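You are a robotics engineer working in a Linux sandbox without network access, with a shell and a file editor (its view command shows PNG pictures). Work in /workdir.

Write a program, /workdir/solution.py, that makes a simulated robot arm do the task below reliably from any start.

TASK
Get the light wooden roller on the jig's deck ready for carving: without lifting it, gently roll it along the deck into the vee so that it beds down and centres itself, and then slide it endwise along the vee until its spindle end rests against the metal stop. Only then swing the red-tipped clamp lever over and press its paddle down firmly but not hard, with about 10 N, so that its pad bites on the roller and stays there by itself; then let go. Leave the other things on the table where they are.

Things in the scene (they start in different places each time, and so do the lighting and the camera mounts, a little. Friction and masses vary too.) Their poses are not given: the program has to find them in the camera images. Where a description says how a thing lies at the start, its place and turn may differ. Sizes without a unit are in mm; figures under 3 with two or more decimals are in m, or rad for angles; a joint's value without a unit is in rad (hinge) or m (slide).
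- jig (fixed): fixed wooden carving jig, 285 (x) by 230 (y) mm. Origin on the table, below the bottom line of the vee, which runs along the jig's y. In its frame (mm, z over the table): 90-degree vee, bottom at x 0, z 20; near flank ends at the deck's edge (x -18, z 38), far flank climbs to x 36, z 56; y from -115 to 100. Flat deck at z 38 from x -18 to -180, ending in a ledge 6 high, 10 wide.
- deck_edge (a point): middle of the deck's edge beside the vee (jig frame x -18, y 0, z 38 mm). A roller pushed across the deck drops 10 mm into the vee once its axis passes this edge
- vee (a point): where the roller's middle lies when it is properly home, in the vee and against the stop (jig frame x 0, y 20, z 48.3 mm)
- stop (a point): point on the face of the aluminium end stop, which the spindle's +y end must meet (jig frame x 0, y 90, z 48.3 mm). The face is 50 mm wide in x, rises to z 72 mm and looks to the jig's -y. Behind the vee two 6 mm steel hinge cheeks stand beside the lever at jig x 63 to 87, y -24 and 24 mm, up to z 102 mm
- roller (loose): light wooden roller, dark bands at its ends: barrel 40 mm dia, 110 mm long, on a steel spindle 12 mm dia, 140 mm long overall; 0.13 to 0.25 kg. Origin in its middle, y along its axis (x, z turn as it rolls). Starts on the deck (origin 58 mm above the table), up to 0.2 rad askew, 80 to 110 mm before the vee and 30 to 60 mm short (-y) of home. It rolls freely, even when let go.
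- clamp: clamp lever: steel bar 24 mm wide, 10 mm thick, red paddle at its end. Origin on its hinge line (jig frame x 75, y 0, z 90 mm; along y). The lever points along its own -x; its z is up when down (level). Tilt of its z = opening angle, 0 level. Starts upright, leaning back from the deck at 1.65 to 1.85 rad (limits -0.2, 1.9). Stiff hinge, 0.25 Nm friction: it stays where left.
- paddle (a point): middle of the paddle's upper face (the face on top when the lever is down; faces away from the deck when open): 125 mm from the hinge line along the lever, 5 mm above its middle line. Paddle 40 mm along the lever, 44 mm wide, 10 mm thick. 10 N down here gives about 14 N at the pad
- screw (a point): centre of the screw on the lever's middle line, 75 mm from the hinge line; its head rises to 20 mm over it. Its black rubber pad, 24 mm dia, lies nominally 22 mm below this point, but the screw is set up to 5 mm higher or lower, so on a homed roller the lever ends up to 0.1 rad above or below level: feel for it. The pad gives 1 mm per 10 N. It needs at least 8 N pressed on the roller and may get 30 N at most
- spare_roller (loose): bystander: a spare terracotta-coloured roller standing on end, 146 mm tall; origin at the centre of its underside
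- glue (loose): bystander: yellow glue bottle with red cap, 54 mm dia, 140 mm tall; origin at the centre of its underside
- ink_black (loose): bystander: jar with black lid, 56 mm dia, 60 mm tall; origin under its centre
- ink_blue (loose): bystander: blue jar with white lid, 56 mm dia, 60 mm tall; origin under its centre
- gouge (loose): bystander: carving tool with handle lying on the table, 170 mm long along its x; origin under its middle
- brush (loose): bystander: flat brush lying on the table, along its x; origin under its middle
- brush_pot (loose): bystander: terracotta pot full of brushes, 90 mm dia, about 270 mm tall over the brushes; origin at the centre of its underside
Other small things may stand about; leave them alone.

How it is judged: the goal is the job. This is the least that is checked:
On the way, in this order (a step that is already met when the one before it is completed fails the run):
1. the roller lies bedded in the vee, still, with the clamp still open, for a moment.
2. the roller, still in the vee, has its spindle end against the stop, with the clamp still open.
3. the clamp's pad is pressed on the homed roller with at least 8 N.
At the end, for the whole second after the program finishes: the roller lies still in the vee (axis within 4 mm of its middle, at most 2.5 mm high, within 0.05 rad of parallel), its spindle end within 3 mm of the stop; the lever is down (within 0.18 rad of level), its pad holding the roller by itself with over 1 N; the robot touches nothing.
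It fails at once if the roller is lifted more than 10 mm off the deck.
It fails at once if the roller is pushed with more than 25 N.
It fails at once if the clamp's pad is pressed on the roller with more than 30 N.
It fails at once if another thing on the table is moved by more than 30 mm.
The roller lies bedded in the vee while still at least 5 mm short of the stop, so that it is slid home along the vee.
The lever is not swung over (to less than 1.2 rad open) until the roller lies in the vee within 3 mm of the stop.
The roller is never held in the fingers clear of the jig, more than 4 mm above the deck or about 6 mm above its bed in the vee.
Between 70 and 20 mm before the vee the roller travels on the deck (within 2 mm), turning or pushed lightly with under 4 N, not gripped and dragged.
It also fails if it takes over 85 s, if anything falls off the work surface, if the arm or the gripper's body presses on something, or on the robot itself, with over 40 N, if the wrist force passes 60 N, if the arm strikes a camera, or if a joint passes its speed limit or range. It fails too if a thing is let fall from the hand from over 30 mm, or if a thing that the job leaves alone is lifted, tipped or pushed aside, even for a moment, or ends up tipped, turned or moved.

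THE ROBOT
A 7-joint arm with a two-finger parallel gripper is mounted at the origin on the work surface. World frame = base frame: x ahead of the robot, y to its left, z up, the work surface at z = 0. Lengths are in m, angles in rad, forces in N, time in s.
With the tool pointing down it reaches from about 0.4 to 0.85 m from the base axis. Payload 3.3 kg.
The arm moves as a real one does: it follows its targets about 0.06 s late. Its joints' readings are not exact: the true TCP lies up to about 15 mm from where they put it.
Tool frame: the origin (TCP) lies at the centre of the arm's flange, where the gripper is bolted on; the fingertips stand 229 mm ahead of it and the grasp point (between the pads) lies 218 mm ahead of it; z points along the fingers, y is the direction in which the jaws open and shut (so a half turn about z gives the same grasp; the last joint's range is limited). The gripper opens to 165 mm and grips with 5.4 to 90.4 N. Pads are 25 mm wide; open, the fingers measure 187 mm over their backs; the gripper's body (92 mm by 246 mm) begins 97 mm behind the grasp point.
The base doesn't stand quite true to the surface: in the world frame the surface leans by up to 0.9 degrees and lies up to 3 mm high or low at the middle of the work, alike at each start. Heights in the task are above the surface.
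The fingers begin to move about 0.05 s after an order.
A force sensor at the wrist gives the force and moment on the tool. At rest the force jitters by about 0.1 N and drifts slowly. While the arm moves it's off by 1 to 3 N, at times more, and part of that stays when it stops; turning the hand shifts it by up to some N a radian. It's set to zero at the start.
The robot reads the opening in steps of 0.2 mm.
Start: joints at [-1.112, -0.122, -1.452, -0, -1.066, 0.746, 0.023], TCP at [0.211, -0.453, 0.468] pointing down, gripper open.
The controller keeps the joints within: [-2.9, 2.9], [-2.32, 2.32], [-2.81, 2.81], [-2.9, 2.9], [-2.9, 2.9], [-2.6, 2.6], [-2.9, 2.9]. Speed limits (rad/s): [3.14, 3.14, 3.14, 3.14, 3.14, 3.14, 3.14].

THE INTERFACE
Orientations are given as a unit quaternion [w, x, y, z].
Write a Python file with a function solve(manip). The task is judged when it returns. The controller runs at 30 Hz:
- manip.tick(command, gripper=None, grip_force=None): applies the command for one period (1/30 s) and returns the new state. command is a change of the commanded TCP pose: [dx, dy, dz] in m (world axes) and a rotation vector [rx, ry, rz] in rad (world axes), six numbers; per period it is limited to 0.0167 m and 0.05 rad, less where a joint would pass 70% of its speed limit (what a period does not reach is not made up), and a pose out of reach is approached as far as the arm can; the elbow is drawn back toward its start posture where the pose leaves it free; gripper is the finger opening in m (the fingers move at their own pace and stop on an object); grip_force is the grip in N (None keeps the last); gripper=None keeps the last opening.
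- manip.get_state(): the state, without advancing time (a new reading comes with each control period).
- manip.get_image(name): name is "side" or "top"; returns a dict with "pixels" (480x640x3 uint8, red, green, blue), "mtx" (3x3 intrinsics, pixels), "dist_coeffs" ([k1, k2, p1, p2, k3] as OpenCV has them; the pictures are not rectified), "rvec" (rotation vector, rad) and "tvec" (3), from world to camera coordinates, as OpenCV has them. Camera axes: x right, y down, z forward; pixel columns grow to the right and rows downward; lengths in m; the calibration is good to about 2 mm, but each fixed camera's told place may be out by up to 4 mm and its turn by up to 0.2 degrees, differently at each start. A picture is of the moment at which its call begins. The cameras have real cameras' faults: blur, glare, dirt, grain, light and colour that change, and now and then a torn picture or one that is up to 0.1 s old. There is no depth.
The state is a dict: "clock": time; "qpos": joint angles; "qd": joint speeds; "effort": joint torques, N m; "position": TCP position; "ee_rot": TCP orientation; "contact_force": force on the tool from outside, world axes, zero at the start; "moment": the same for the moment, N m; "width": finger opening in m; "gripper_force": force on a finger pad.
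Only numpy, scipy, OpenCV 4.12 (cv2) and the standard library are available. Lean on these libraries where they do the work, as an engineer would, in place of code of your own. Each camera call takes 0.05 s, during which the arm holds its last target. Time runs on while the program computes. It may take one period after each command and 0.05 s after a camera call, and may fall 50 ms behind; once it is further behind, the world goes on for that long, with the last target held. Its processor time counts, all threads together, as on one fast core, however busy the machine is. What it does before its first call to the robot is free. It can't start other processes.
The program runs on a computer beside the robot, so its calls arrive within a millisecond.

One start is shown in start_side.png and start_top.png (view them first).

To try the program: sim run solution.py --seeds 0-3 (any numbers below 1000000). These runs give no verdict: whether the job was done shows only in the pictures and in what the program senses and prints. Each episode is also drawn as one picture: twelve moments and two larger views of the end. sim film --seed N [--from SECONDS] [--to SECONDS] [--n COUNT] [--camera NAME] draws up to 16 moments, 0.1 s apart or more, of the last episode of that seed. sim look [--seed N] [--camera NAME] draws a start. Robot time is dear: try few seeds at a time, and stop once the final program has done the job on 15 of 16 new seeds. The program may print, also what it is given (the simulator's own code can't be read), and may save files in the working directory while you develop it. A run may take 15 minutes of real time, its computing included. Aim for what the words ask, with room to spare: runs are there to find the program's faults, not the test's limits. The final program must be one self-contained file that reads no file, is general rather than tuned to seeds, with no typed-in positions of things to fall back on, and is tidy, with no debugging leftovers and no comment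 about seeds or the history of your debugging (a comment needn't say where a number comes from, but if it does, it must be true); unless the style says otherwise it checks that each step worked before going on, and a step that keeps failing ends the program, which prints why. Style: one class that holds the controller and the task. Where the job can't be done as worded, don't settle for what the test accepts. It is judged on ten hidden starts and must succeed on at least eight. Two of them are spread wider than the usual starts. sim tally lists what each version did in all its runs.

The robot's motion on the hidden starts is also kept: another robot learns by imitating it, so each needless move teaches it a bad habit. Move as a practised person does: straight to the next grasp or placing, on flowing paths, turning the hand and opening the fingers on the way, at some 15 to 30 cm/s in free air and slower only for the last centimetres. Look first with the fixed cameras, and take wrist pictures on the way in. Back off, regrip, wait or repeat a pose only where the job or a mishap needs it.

View /workdir/start_side.png

View /workdir/start_top.png

```bash
cd /workdir; ls -la; sim --help; sim run --help; sim look --help; sim film --help; nproc; python3 -c "import cv2,scipy,numpy;print(cv2.__version__,scipy.__version__,numpy.__version__)"
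```

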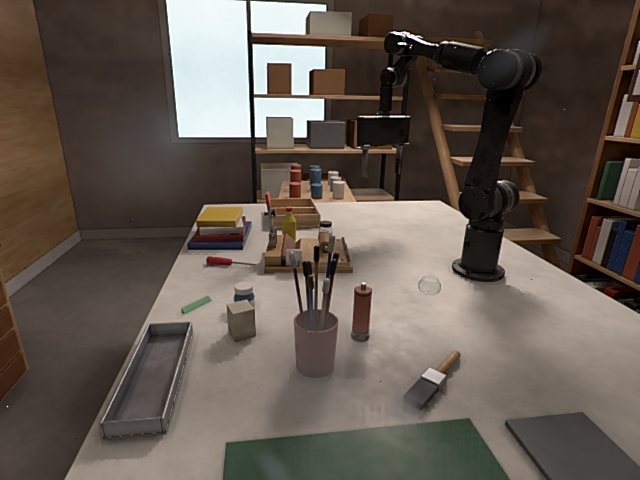

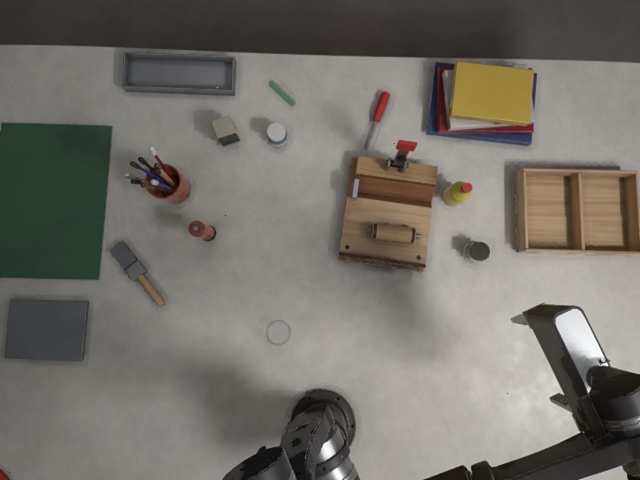

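```text
total 616
drwxr-xr-x  3 agent agent   4096 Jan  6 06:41 .
drwxr-xr-x 23 root  root    4096 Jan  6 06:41 ..
drwxr-xr-x  2 agent agent   4096 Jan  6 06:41 pics
-rw-r--r--  1 agent agent 335650 Jan  1  1970 start_side.png
-rw-r--r--  1 agent agent 282595 Jan  1  1970 start_top.png
usage: sim [-h] {run,look,film,tally} ...

positional arguments:
  {run,look,film,tally}

options:
  -h, --help            show this help message and exit
usage: sim run [-h] [--seeds SEEDS] [--film] program

positional arguments:
  program

options:
  -h, --help     show this help message and exit
  --seeds SEEDS
  --film
usage: sim look [-h] [--seed SEED] [--camera CAMERA]

options:
  -h, --help       show this help message and exit
  --seed SEED
  --camera CAMERA
usage: sim film [-h] [--seed SEED] [--from START] [--to STOP] [--n N]
                [--camera CAMERA]

options:
  -h, --help       show this help message and exit
  --seed SEED
  --from START
  --to STOP
  --n N
  --camera CAMERA
4
4.12.0 1.16.1 2.3.5
```

```bash
cd /workdir; mkdir -p data; cat > grab.py <<'E'
import numpy as np, pickle, time, os
def solve(manip):
    s=manip.get_state()
    d={'state':s,'top':[manip.get_image('top') for _ in range(5)],'side':[manip.get_image('side') for _ in range(3)]}
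    n=len([f for f in os.listdir('data') if f.startswith('g')])
    pickle.dump(d,open('data/g%d_%d.pkl'%(n,int(abs(d['top'][0]['tvec'][0])*1e6)),'wb'))
    print(s)
    for c in('top','side'):
        print({k:v for k,v in d[c][0].items() if k!='pixels'})
E
sim run grab.py --seeds 0-1; ls data pics; sim tally
```

```text
seed 0: ran (1.7 s)
  peaks (forces smoothed over 0.04 s; joint_speed as a share of its limit): {'wrist_N': 0.05, 'joint_speed': 0.0}
  printed:
    {'clock': 0.0, 'qpos': array([-1.11006531, -0.12012847, -1.45200881,  0.00176758, -1.06716921,
            0.7437796 ,  0.02216935]), 'qd': array([-9.90601455e-04, -3.66905509e-04,  4.57958388e-05, -4.29483935e-04,
            2.87169224e-04,  1.37579313e-03,  2.39258593e-04]), 'effort': array([-2.52491629e-01, -2.24545802e+01,  3.08349989e+01, -1.17082265e+00,
            2.47270086e+00,  1.37042793e-01,  7.57967267e-03]), 'position': array([ 0.21247829, -0.45314842,  0.46641444]), 'ee_rot': array([-8.47034754e-05,  5.36181887e-01,  8.44101809e-01,  1.05459773e-03]), 'contact_force': array([0., 0., 0.]), 'moment': array([-0.00338372, -0.00218871, -0.00508965]), 'gripper_force': 0.0, 'width': 0.16531200000000001}
    {'mtx': array([[479.2,   0. , 321.4],
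           [  0. , 479.2, 210.7],
           [  0. ,   0. ,   1. ]]), 'dist_coeffs': array([ 0.16, -0.22,  0.  ,  0.  ,  0.  ]), 'rvec': array([ 2.11726429, -2.13108698,  0.18469619]), 'tvec': array([0.01258742, 0.56959117, 1.22423933])}
    {'mtx': array([[392.58,   0.  , 317.79],
           [  0.  , 392.03, 239.69],
           [  0.  ,   0.  ,   1.  ]]), 'dist_coeffs': array([-0.05533,  0.06123, -0.00026,  0.00124, -0.02078]), 'rvec': array([ 0.16044176,  2.49117639, -1.75757646]), 'tvec': array([0.54908469, 0.10929575, 1.27700044])}
seed 1: ran (1.7 s)
  peaks (forces smoothed over 0.04 s; joint_speed as a share of its limit): {'wrist_N': 0.05, 'joint_speed': 0.0}
  printed:
    {'clock': 0.0, 'qpos': array([-1.11004038, -0.12010562, -1.45204358,  0.00174276, -1.06716217,
            0.74384554,  0.02212007]), 'qd': array([-8.79970325e-04, -8.59420483e-05,  1.48919380e-03,  2.25004407e-04,
            3.82135732e-04,  8.01531194e-04,  4.56005142e-04]), 'effort': array([-2.51409392e-01, -2.24465273e+01,  3.08388702e+01, -1.16123661e+00,
            2.47987425e+00,  1.40135658e-01,  7.45358640e-03]), 'position': array([ 0.21248043, -0.45313926,  0.46638523]), 'ee_rot': array([-1.40778358e-04,  5.36153037e-01,  8.44120102e-01,  1.07443503e-03]), 'contact_force': array([0., 0., 0.]), 'moment': array([ 0.00502252, -0.01149129,  0.00339981]), 'gripper_force': 0.0, 'width': 0.16531200000000001}
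    {'mtx': array([[479.2,   0. , 321.4],
           [  0. , 479.2, 210.7],
           [  0. ,   0. ,   1. ]]), 'dist_coeffs': array([ 0.16, -0.22,  0.  ,  0.  ,  0.  ]), 'rvec': array([ 2.09578564, -2.14034542,  0.1886327 ]), 'tvec': array([0.03363028, 0.56812389, 1.24461446])}
    {'mtx': array([[392.58,   0.  , 317.79],
           [  0.  , 392.03, 239.69],
           [  0.  ,   0.  ,   1.  ]]), 'dist_coeffs': array([-0.05533,  0.06123, -0.00026,  0.00124, -0.02078]), 'rvec': array([ 0.21988311,  2.5134663 , -1.75899667]), 'tvec': array([0.54609737, 0.08069546, 1.29812117])}
2 run
data:
g0_12587.pkl
g1_33630.pkl

pics:
version 1, grab.py: 2 runs, on seeds 0-1; peak wrist force 0 N, highest fall 0 mm, largest shift of a thing to be left alone 0 mm
The program as it stands hasn't run.
```

```bash
cd /workdir; for s in 2 3 4 5; do sim look --seed $s --camera top; done; ls pics; cat > v.py <<'E'
import pickle,glob,cv2,numpy as np
rows=[]
for f in sorted(glob.glob('data/g*.pkl')):
    d=pickle.load(open(f,'rb'))
    r=[]
    for c in('top','side'):
        im=np.median([i['pixels'] for i in d[c]],0).astype(np.uint8)[...,::-1]
        k=d[c][0]
        R=cv2.Rodrigues(k['rvec'])[0]; print(c,-R.T@k['tvec'])
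        p=cv2.projectPoints(np.array([[.58,-.12,.04]]),k['rvec'],k['tvec'],k['mtx'],k['dist_coeffs'])[0].ravel().astype(int)
        r.append(cv2.resize(im[p[1]-100:p[1]+100,p[0]-100:p[0]+100],None,fx=4,fy=4,interpolation=cv2.INTER_CUBIC))
    rows.append(np.hstack(r))
cv2.imwrite('v.png',np.vstack(rows))
E
python3 v.py
```

View /workdir/v.png

```text
picture: /workdir/pics/look_1.png
picture: /workdir/pics/look_2.png
picture: /workdir/pics/look_3.png
picture: /workdir/pics/look_4.png
look_1.png
look_2.png
look_3.png
look_4.png
top [3.41231232e-01 1.26469824e-03 1.30648924e+00]
side [0.70943171 1.08009235 0.52371447]
top [0.32603544 0.0108815  1.32911376]
side [0.70883987 1.09450285 0.53801694]
```

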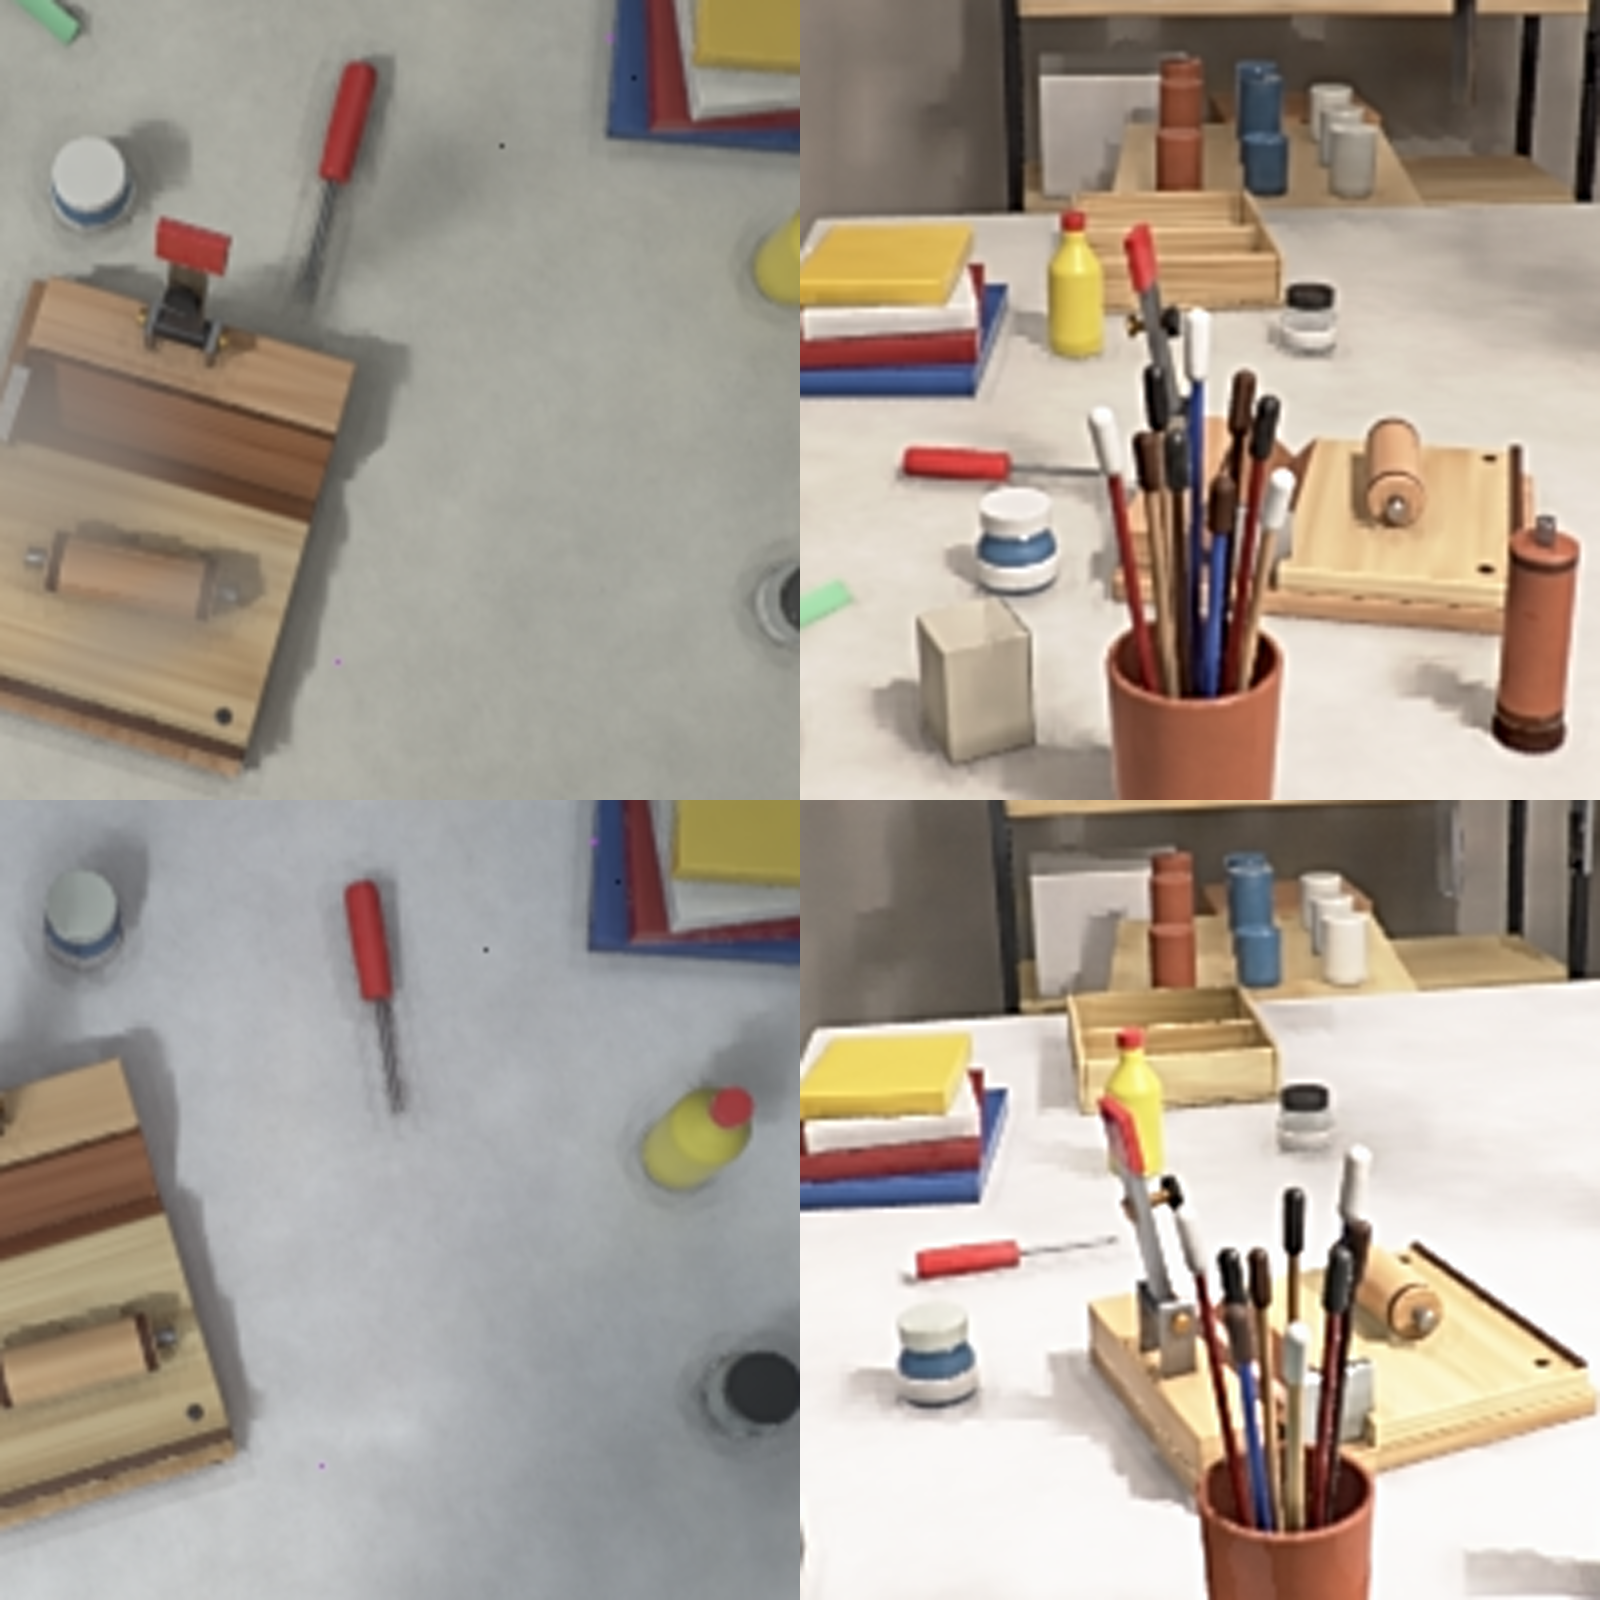

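```bash
cd /workdir; for s in 6 7 8 9 10 11 12 13; do sim look --seed $s --camera top; done; python3 -c "
import cv2,numpy as np
I=[cv2.imread('pics/look_%d.png'%i) for i in range(1,13)]
print(I[0].shape)
cv2.imwrite('v.png',np.vstack([np.hstack(I[i:i+3]) for i in range(0,12,3)]))"; sim look --seed 0 --camera foo; sim look --seed 0
```

View /workdir/v.png

```text
picture: /workdir/pics/look_5.png
picture: /workdir/pics/look_6.png
picture: /workdir/pics/look_7.png
picture: /workdir/pics/look_8.png
picture: /workdir/pics/look_9.png
picture: /workdir/pics/look_10.png
picture: /workdir/pics/look_11.png
picture: /workdir/pics/look_12.png
(480, 640, 3)
picture: /workdir/pics/look_14.png
refused: cameras: side, top
```

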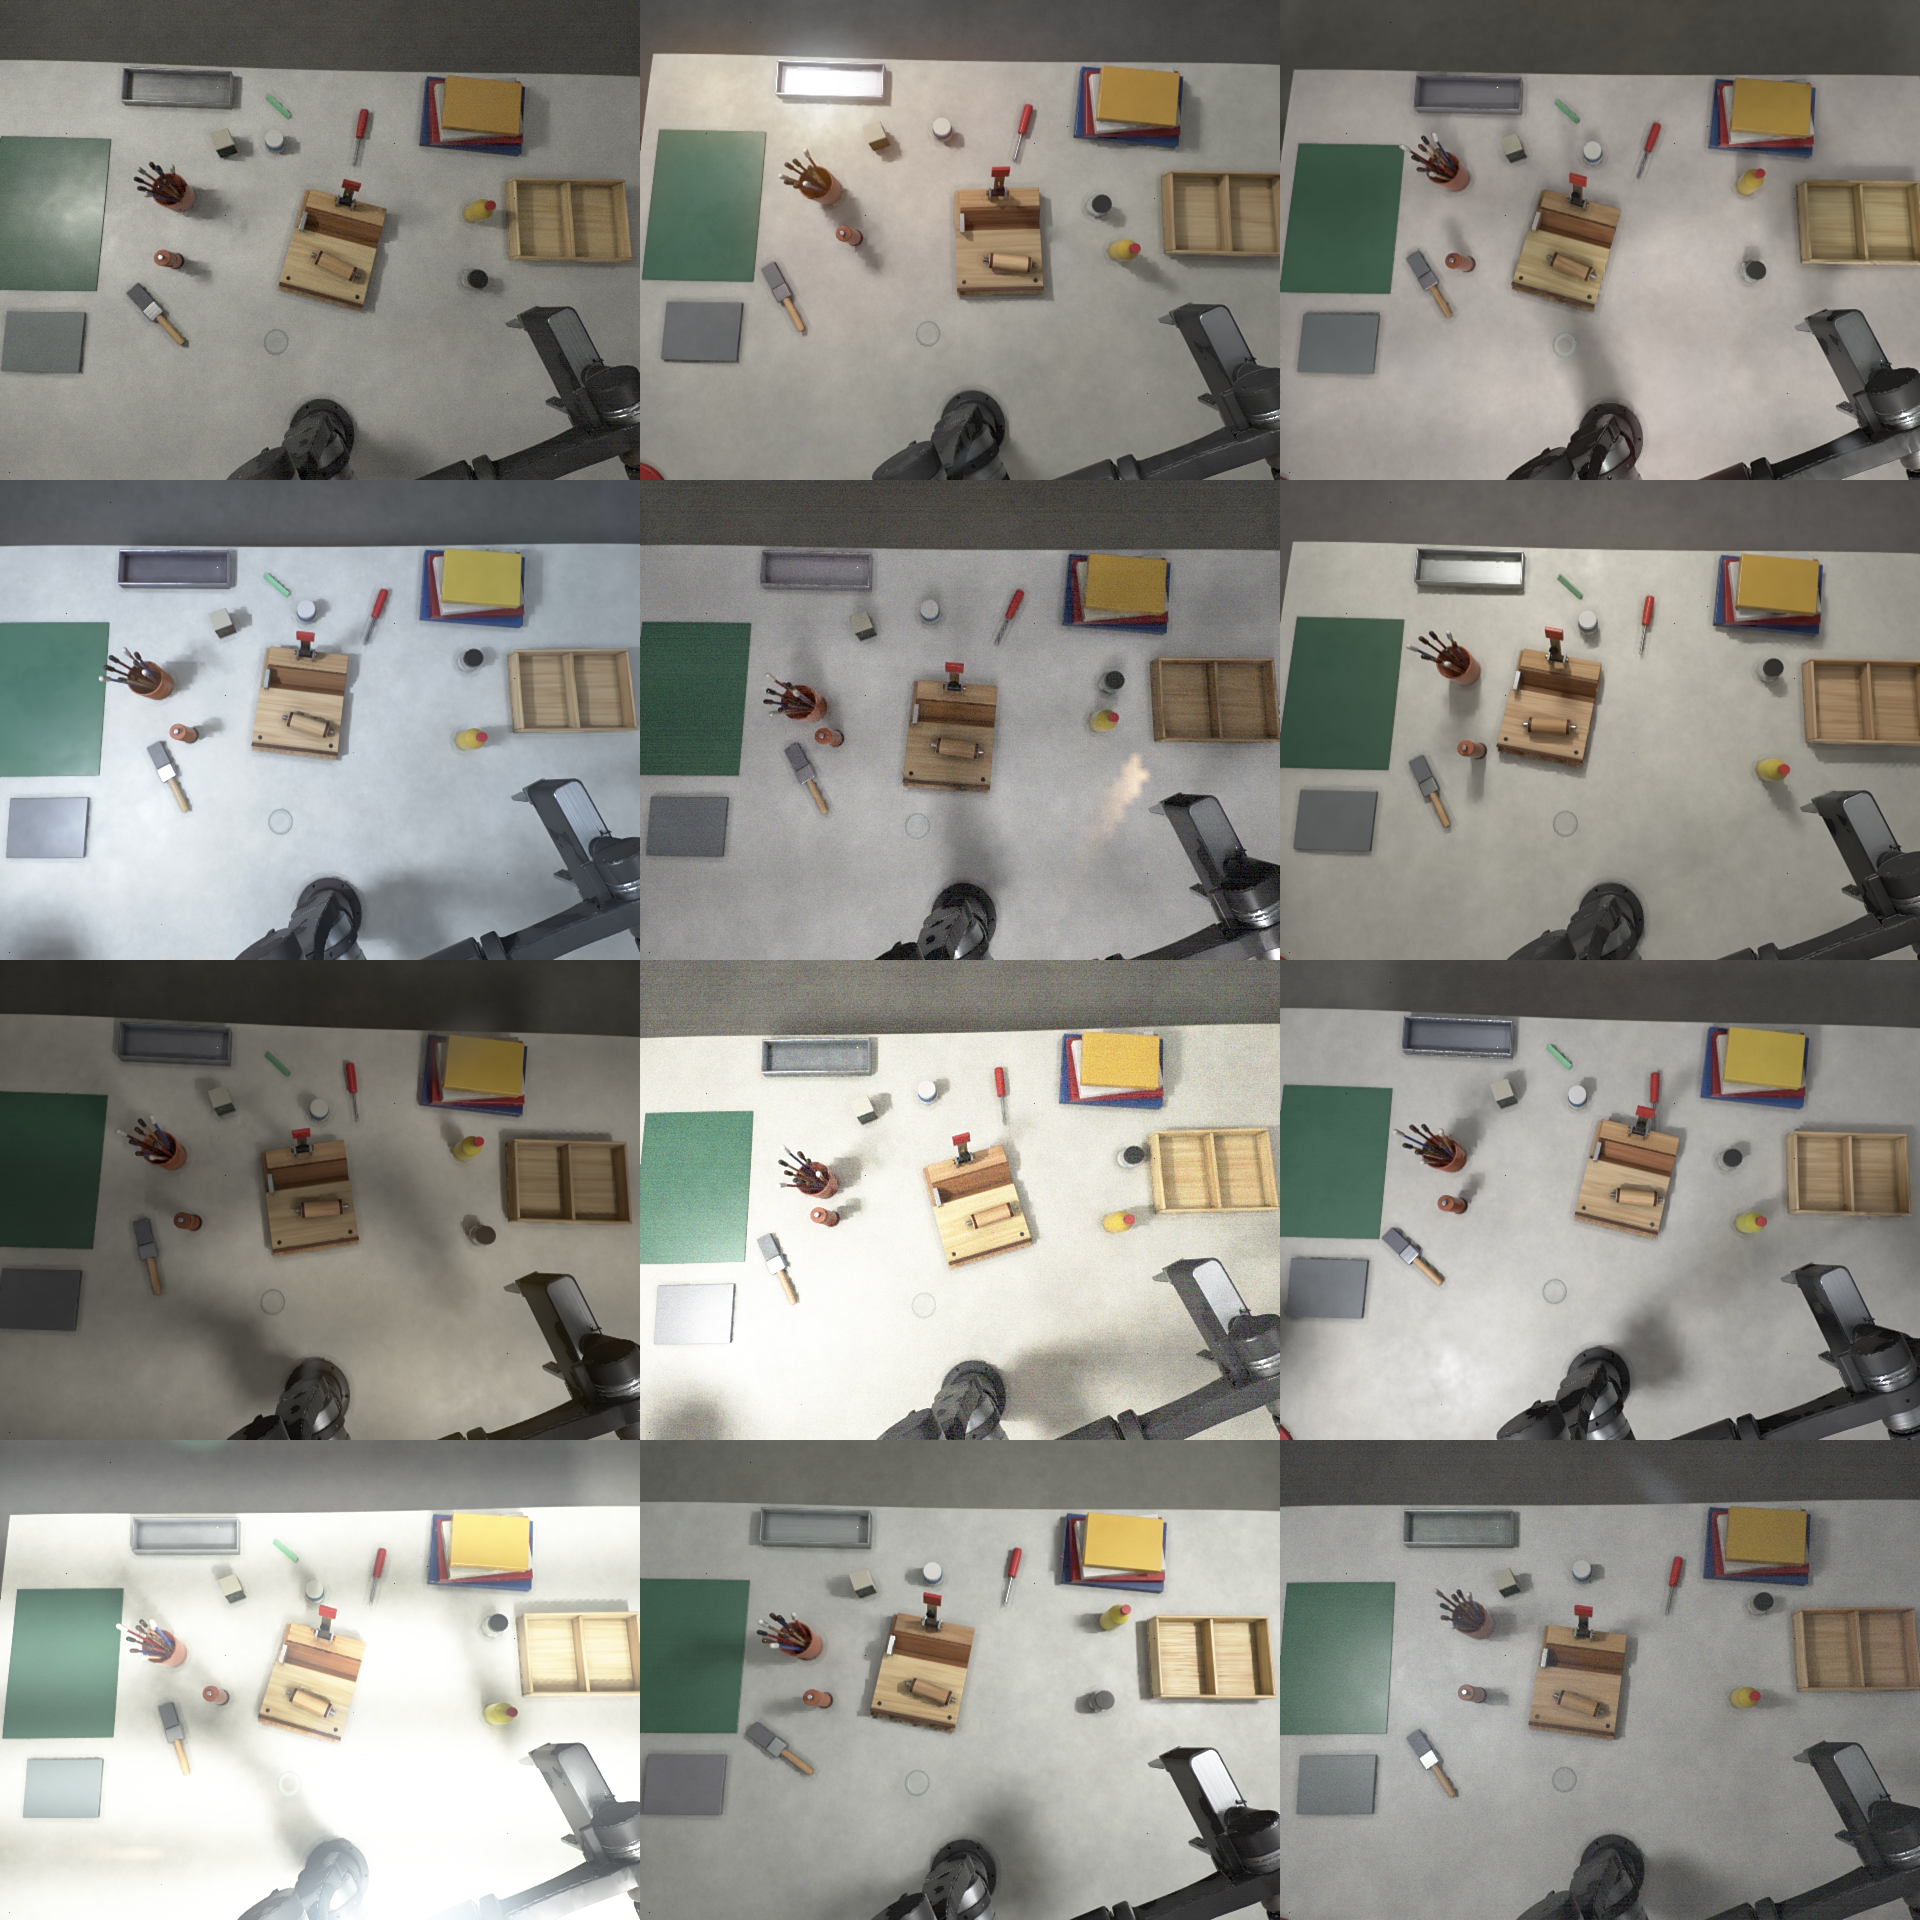

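```bash
cd /workdir; cat > v.py <<'E'
import pickle,glob,cv2,numpy as np
rows=[]
for f in sorted(glob.glob('data/g*.pkl')):
    d=pickle.load(open(f,'rb'))
    im=np.median([i['pixels'] for i in d['top']],0).astype(np.uint8)[...,::-1]
    k=d['top'][0]
    xs=.80-np.arange(900)*.0005; ys=.25-np.arange(900)*.0005
    X,Y=np.meshgrid(xs,ys,indexing='ij')
    P=np.stack([X,Y,0*X+.038],-1).reshape(-1,3)
    p=cv2.projectPoints(P,k['rvec'],k['tvec'],k['mtx'],k['dist_coeffs'])[0].reshape(900,900,2).astype(np.float32)
    rows.append(cv2.remap(np.ascontiguousarray(im),p,None,cv2.INTER_CUBIC))
cv2.imwrite('v.png',np.hstack(rows))
E
python3 v.py
```

View /workdir/v.png

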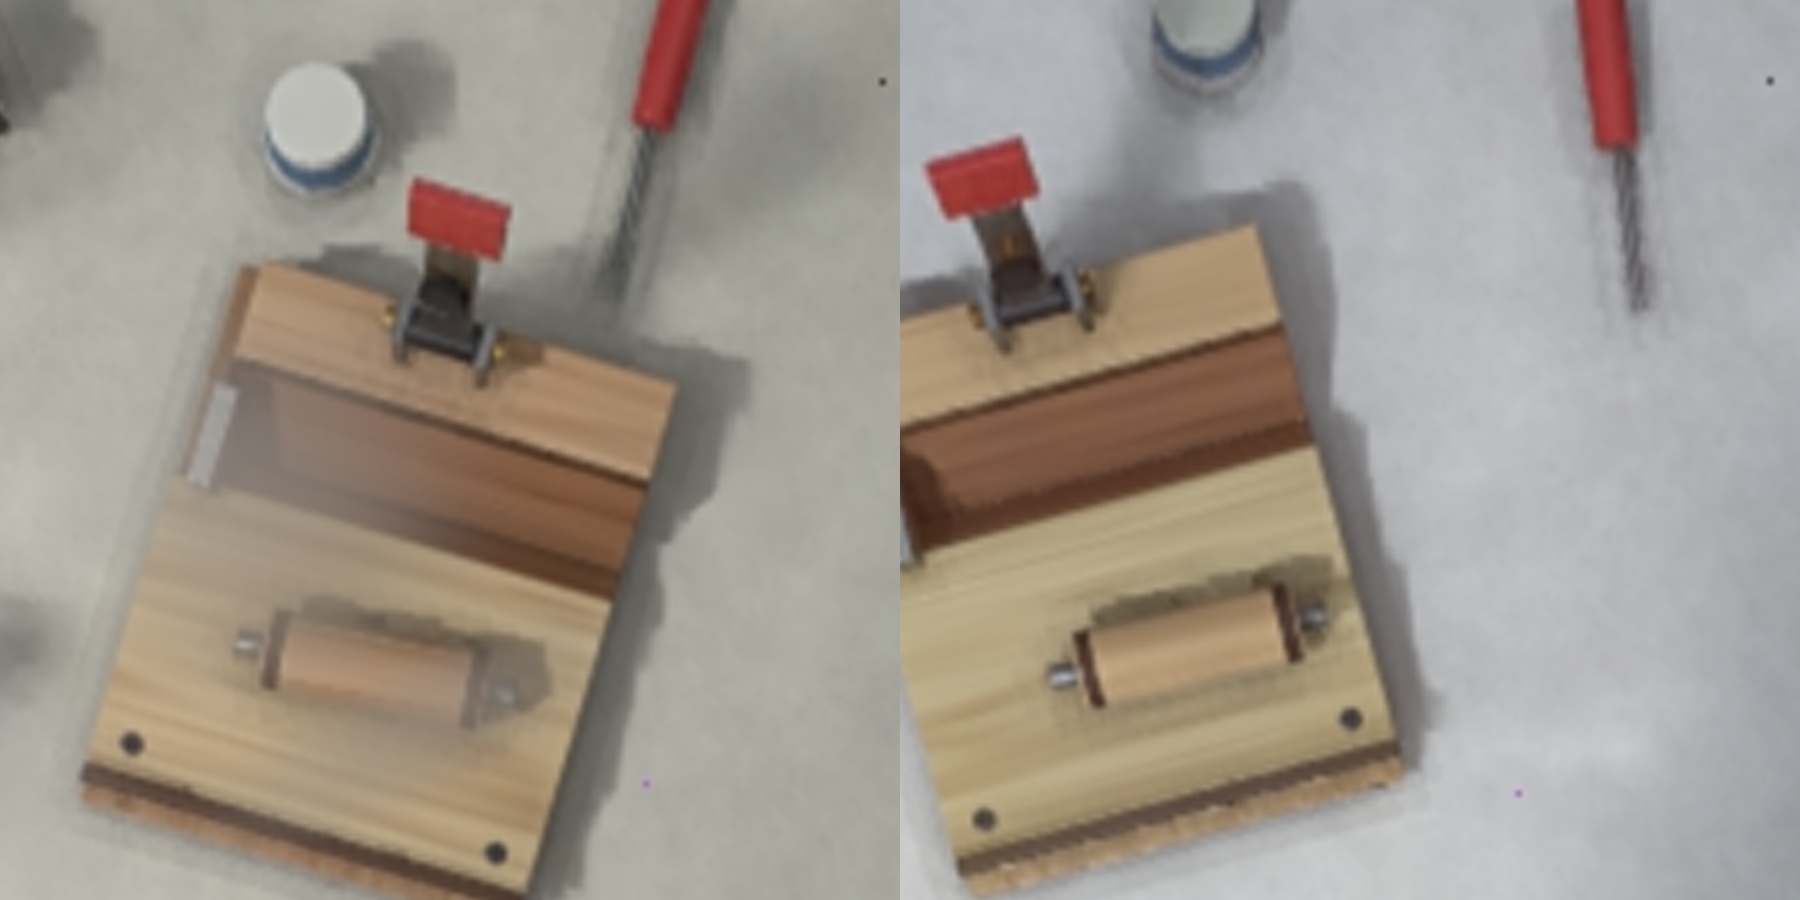

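```bash
cd /workdir; cat > per.py <<'E'
import cv2, numpy as np
from scipy.optimize import minimize
from scipy.ndimage import map_coordinates
from scipy.spatial.transform import Rotation as Rot
MM=1e-3
def rz(a): return Rot.from_euler('z',a).as_matrix()
def project(cam,P):
    P=np.asarray(P,float)
    c=P@cv2.Rodrigues(cam['rvec'])[0].T+np.ravel(cam['tvec'])
    x,y=c[...,0]/c[...,2],c[...,1]/c[...,2]
    k1,k2,p1,p2,k3=cam['dist_coeffs']; r=x*x+y*y
    g=1+r*(k1+r*(k2+r*k3)); K=cam['mtx']
    return np.stack([K[0,0]*(x*g+2*p1*x*y+p2*(r+2*x*x))+K[0,2],K[1,1]*(y*g+p1*(r+2*y*y)+2*p2*x*y)+K[1,2]],-1)
def sample(img,cam,P):
    uv=project(cam,P)
    return map_coordinates(img,[uv[...,1],uv[...,0]],order=1,mode='nearest')
def channels(px):
    f=cv2.GaussianBlur(px.astype(np.float32),(0,0),.6)+8
    L=np.log(f)
    return dict(light=np.log(f.mean(2)),warm=L[...,0]-L[...,2],red=L[...,0]-L[...,1])
def place(pose,P): return np.asarray(P)@rz(pose[2]).T+[pose[0],pose[1],0]
def coarse(ch,cam):
    s=.005
    xs=np.arange(.2,.95,s); ys=np.arange(-.5,.5,s)
    G=np.stack(np.meshgrid(xs,ys,[.038],indexing='ij'),-1)[:,:,0]
    warm=sample(ch['warm'],cam,G); light=sample(ch['light'],cam,G)
    light=light-cv2.GaussianBlur(light,(0,0),6)
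    n=36; u=np.arange(-n,n+1)*5.
    U,V=np.meshgrid(u,u,indexing='ij'); best=(-9,)
    for a in np.arange(-1.2,1.21,.08):
        x=np.cos(a)*U+np.sin(a)*V-45; y=-np.sin(a)*U+np.cos(a)*V
        wood=((x>-188)&(x<98)&(abs(y)<115)).astype(np.float32)
        dark=wood*(((x>-18)&(x<38))|((x>-181)&(x<-169)))
        t=-dark.astype(np.float32); t=t-cv2.GaussianBlur(t,(0,0),6)
        sc=cv2.matchTemplate(warm,wood,cv2.TM_CCOEFF_NORMED)+cv2.matchTemplate(light,t*wood,cv2.TM_CCOEFF_NORMED)
        _,m,_,(j,i)=cv2.minMaxLoc(sc)
        if m>best[0]: best=(m,xs[i+n]+.045*np.cos(a),ys[j+n]+.045*np.sin(a),a)
    return np.array(best[1:]),best[0]
# from, to, direction in which channel rises, channel
EDGES=[((-18,-105,38),(-18,80,38),(-1,0,0),'light'),
 ((36,-105,56),(36,80,56),(1,0,0),'light'),
 ((-170,-105,44),(-170,105,44),(1,0,0),'light'),
 ((-160,-115,38),(-25,-115,38),(0,1,0),'warm'),
 ((-160,115,38),(-25,115,38),(0,-1,0),'warm'),
 ((42,-115,56),(90,-115,56),(0,1,0),'warm'),
 ((95,-105,56),(95,-45,56),(-1,0,0),'warm'),
 ((95,45,56),(95,95,56),(-1,0,0),'warm')]
def fine(ch,cam,pose):
    E=[(np.linspace(a,b,int(np.linalg.norm(np.subtract(a,b))/6))*MM,np.array(n)*MM,c) for a,b,n,c in EDGES]
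    def cost(p,w):
        p=p*[MM,MM,.01]+pose; t=0
        for P,n,c in E:
            v=sample(ch[c],cam,place(p,np.stack([P+w*n,P-w*n])))
            t+=np.tanh((v[0]-v[1])/.6).sum()
        return -t
    p=np.zeros(3)
    for w in(5,2.5):
        r=minimize(cost,p,args=(w,),method='Nelder-Mead',options=dict(initial_simplex=p+np.vstack([np.zeros(3),np.eye(3)*w*.6]),xatol=.15,fatol=.05)); p=r.x
    return p*[MM,MM,.01]+pose,-r.fun/sum(len(e[0]) for e in E)
E
cat > v.py <<'E'
import pickle,glob,time
from per import *
rows=[]
for f in sorted(glob.glob('data/g*.pkl')):
    d=pickle.load(open(f,'rb'))
    im=np.median([i['pixels'] for i in d['top']],0).astype(np.uint8)
    k=d['top'][0];t=time.time()
    ch=channels(im); p,s=coarse(ch,k);t1=time.time(); q,s2=fine(ch,k,p); print(p,s,q,s2,t1-t,time.time()-t1)
    G=np.stack(np.meshgrid(.2-np.arange(840)*.0005,.16-np.arange(640)*.0005,[.038],indexing='ij'),-1)[:,:,0]
    o=cv2.remap(im[...,::-1].copy(),project(k,place(q,G)).astype(np.float32),None,cv2.INTER_CUBIC)
    C=-cv2.Rodrigues(k['rvec'])[0].T@k['tvec']; C=rz(q[2]).T@(C-[q[0],q[1],0])
    def px(P):
        P=np.array(P)*MM;P=C+(P-C)*(.038-C[2])/(P[2]-C[2]);return int((.16-P[1])/.0005),int((.2-P[0])/.0005)
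    for a,b,n,c in EDGES: cv2.line(o,px(a),px(b),(0,255,0))
    rows.append(o)
cv2.imwrite('v.png',np.hstack(rows))
E
python3 v.py
```

View /workdir/v.png

```text
[ 0.54771559  0.0458445  -0.32      ] 1.2107325792312622 [ 0.54882941  0.04765465 -0.29174955] 0.26897104436700997 0.22439122200012207 0.19924044609069824
[0.56371021 0.15569662 0.24      ] 1.3602795600891113 [0.56786446 0.15775073 0.26951291] 0.3405564972848603 0.08678960800170898 0.17481637001037598
```

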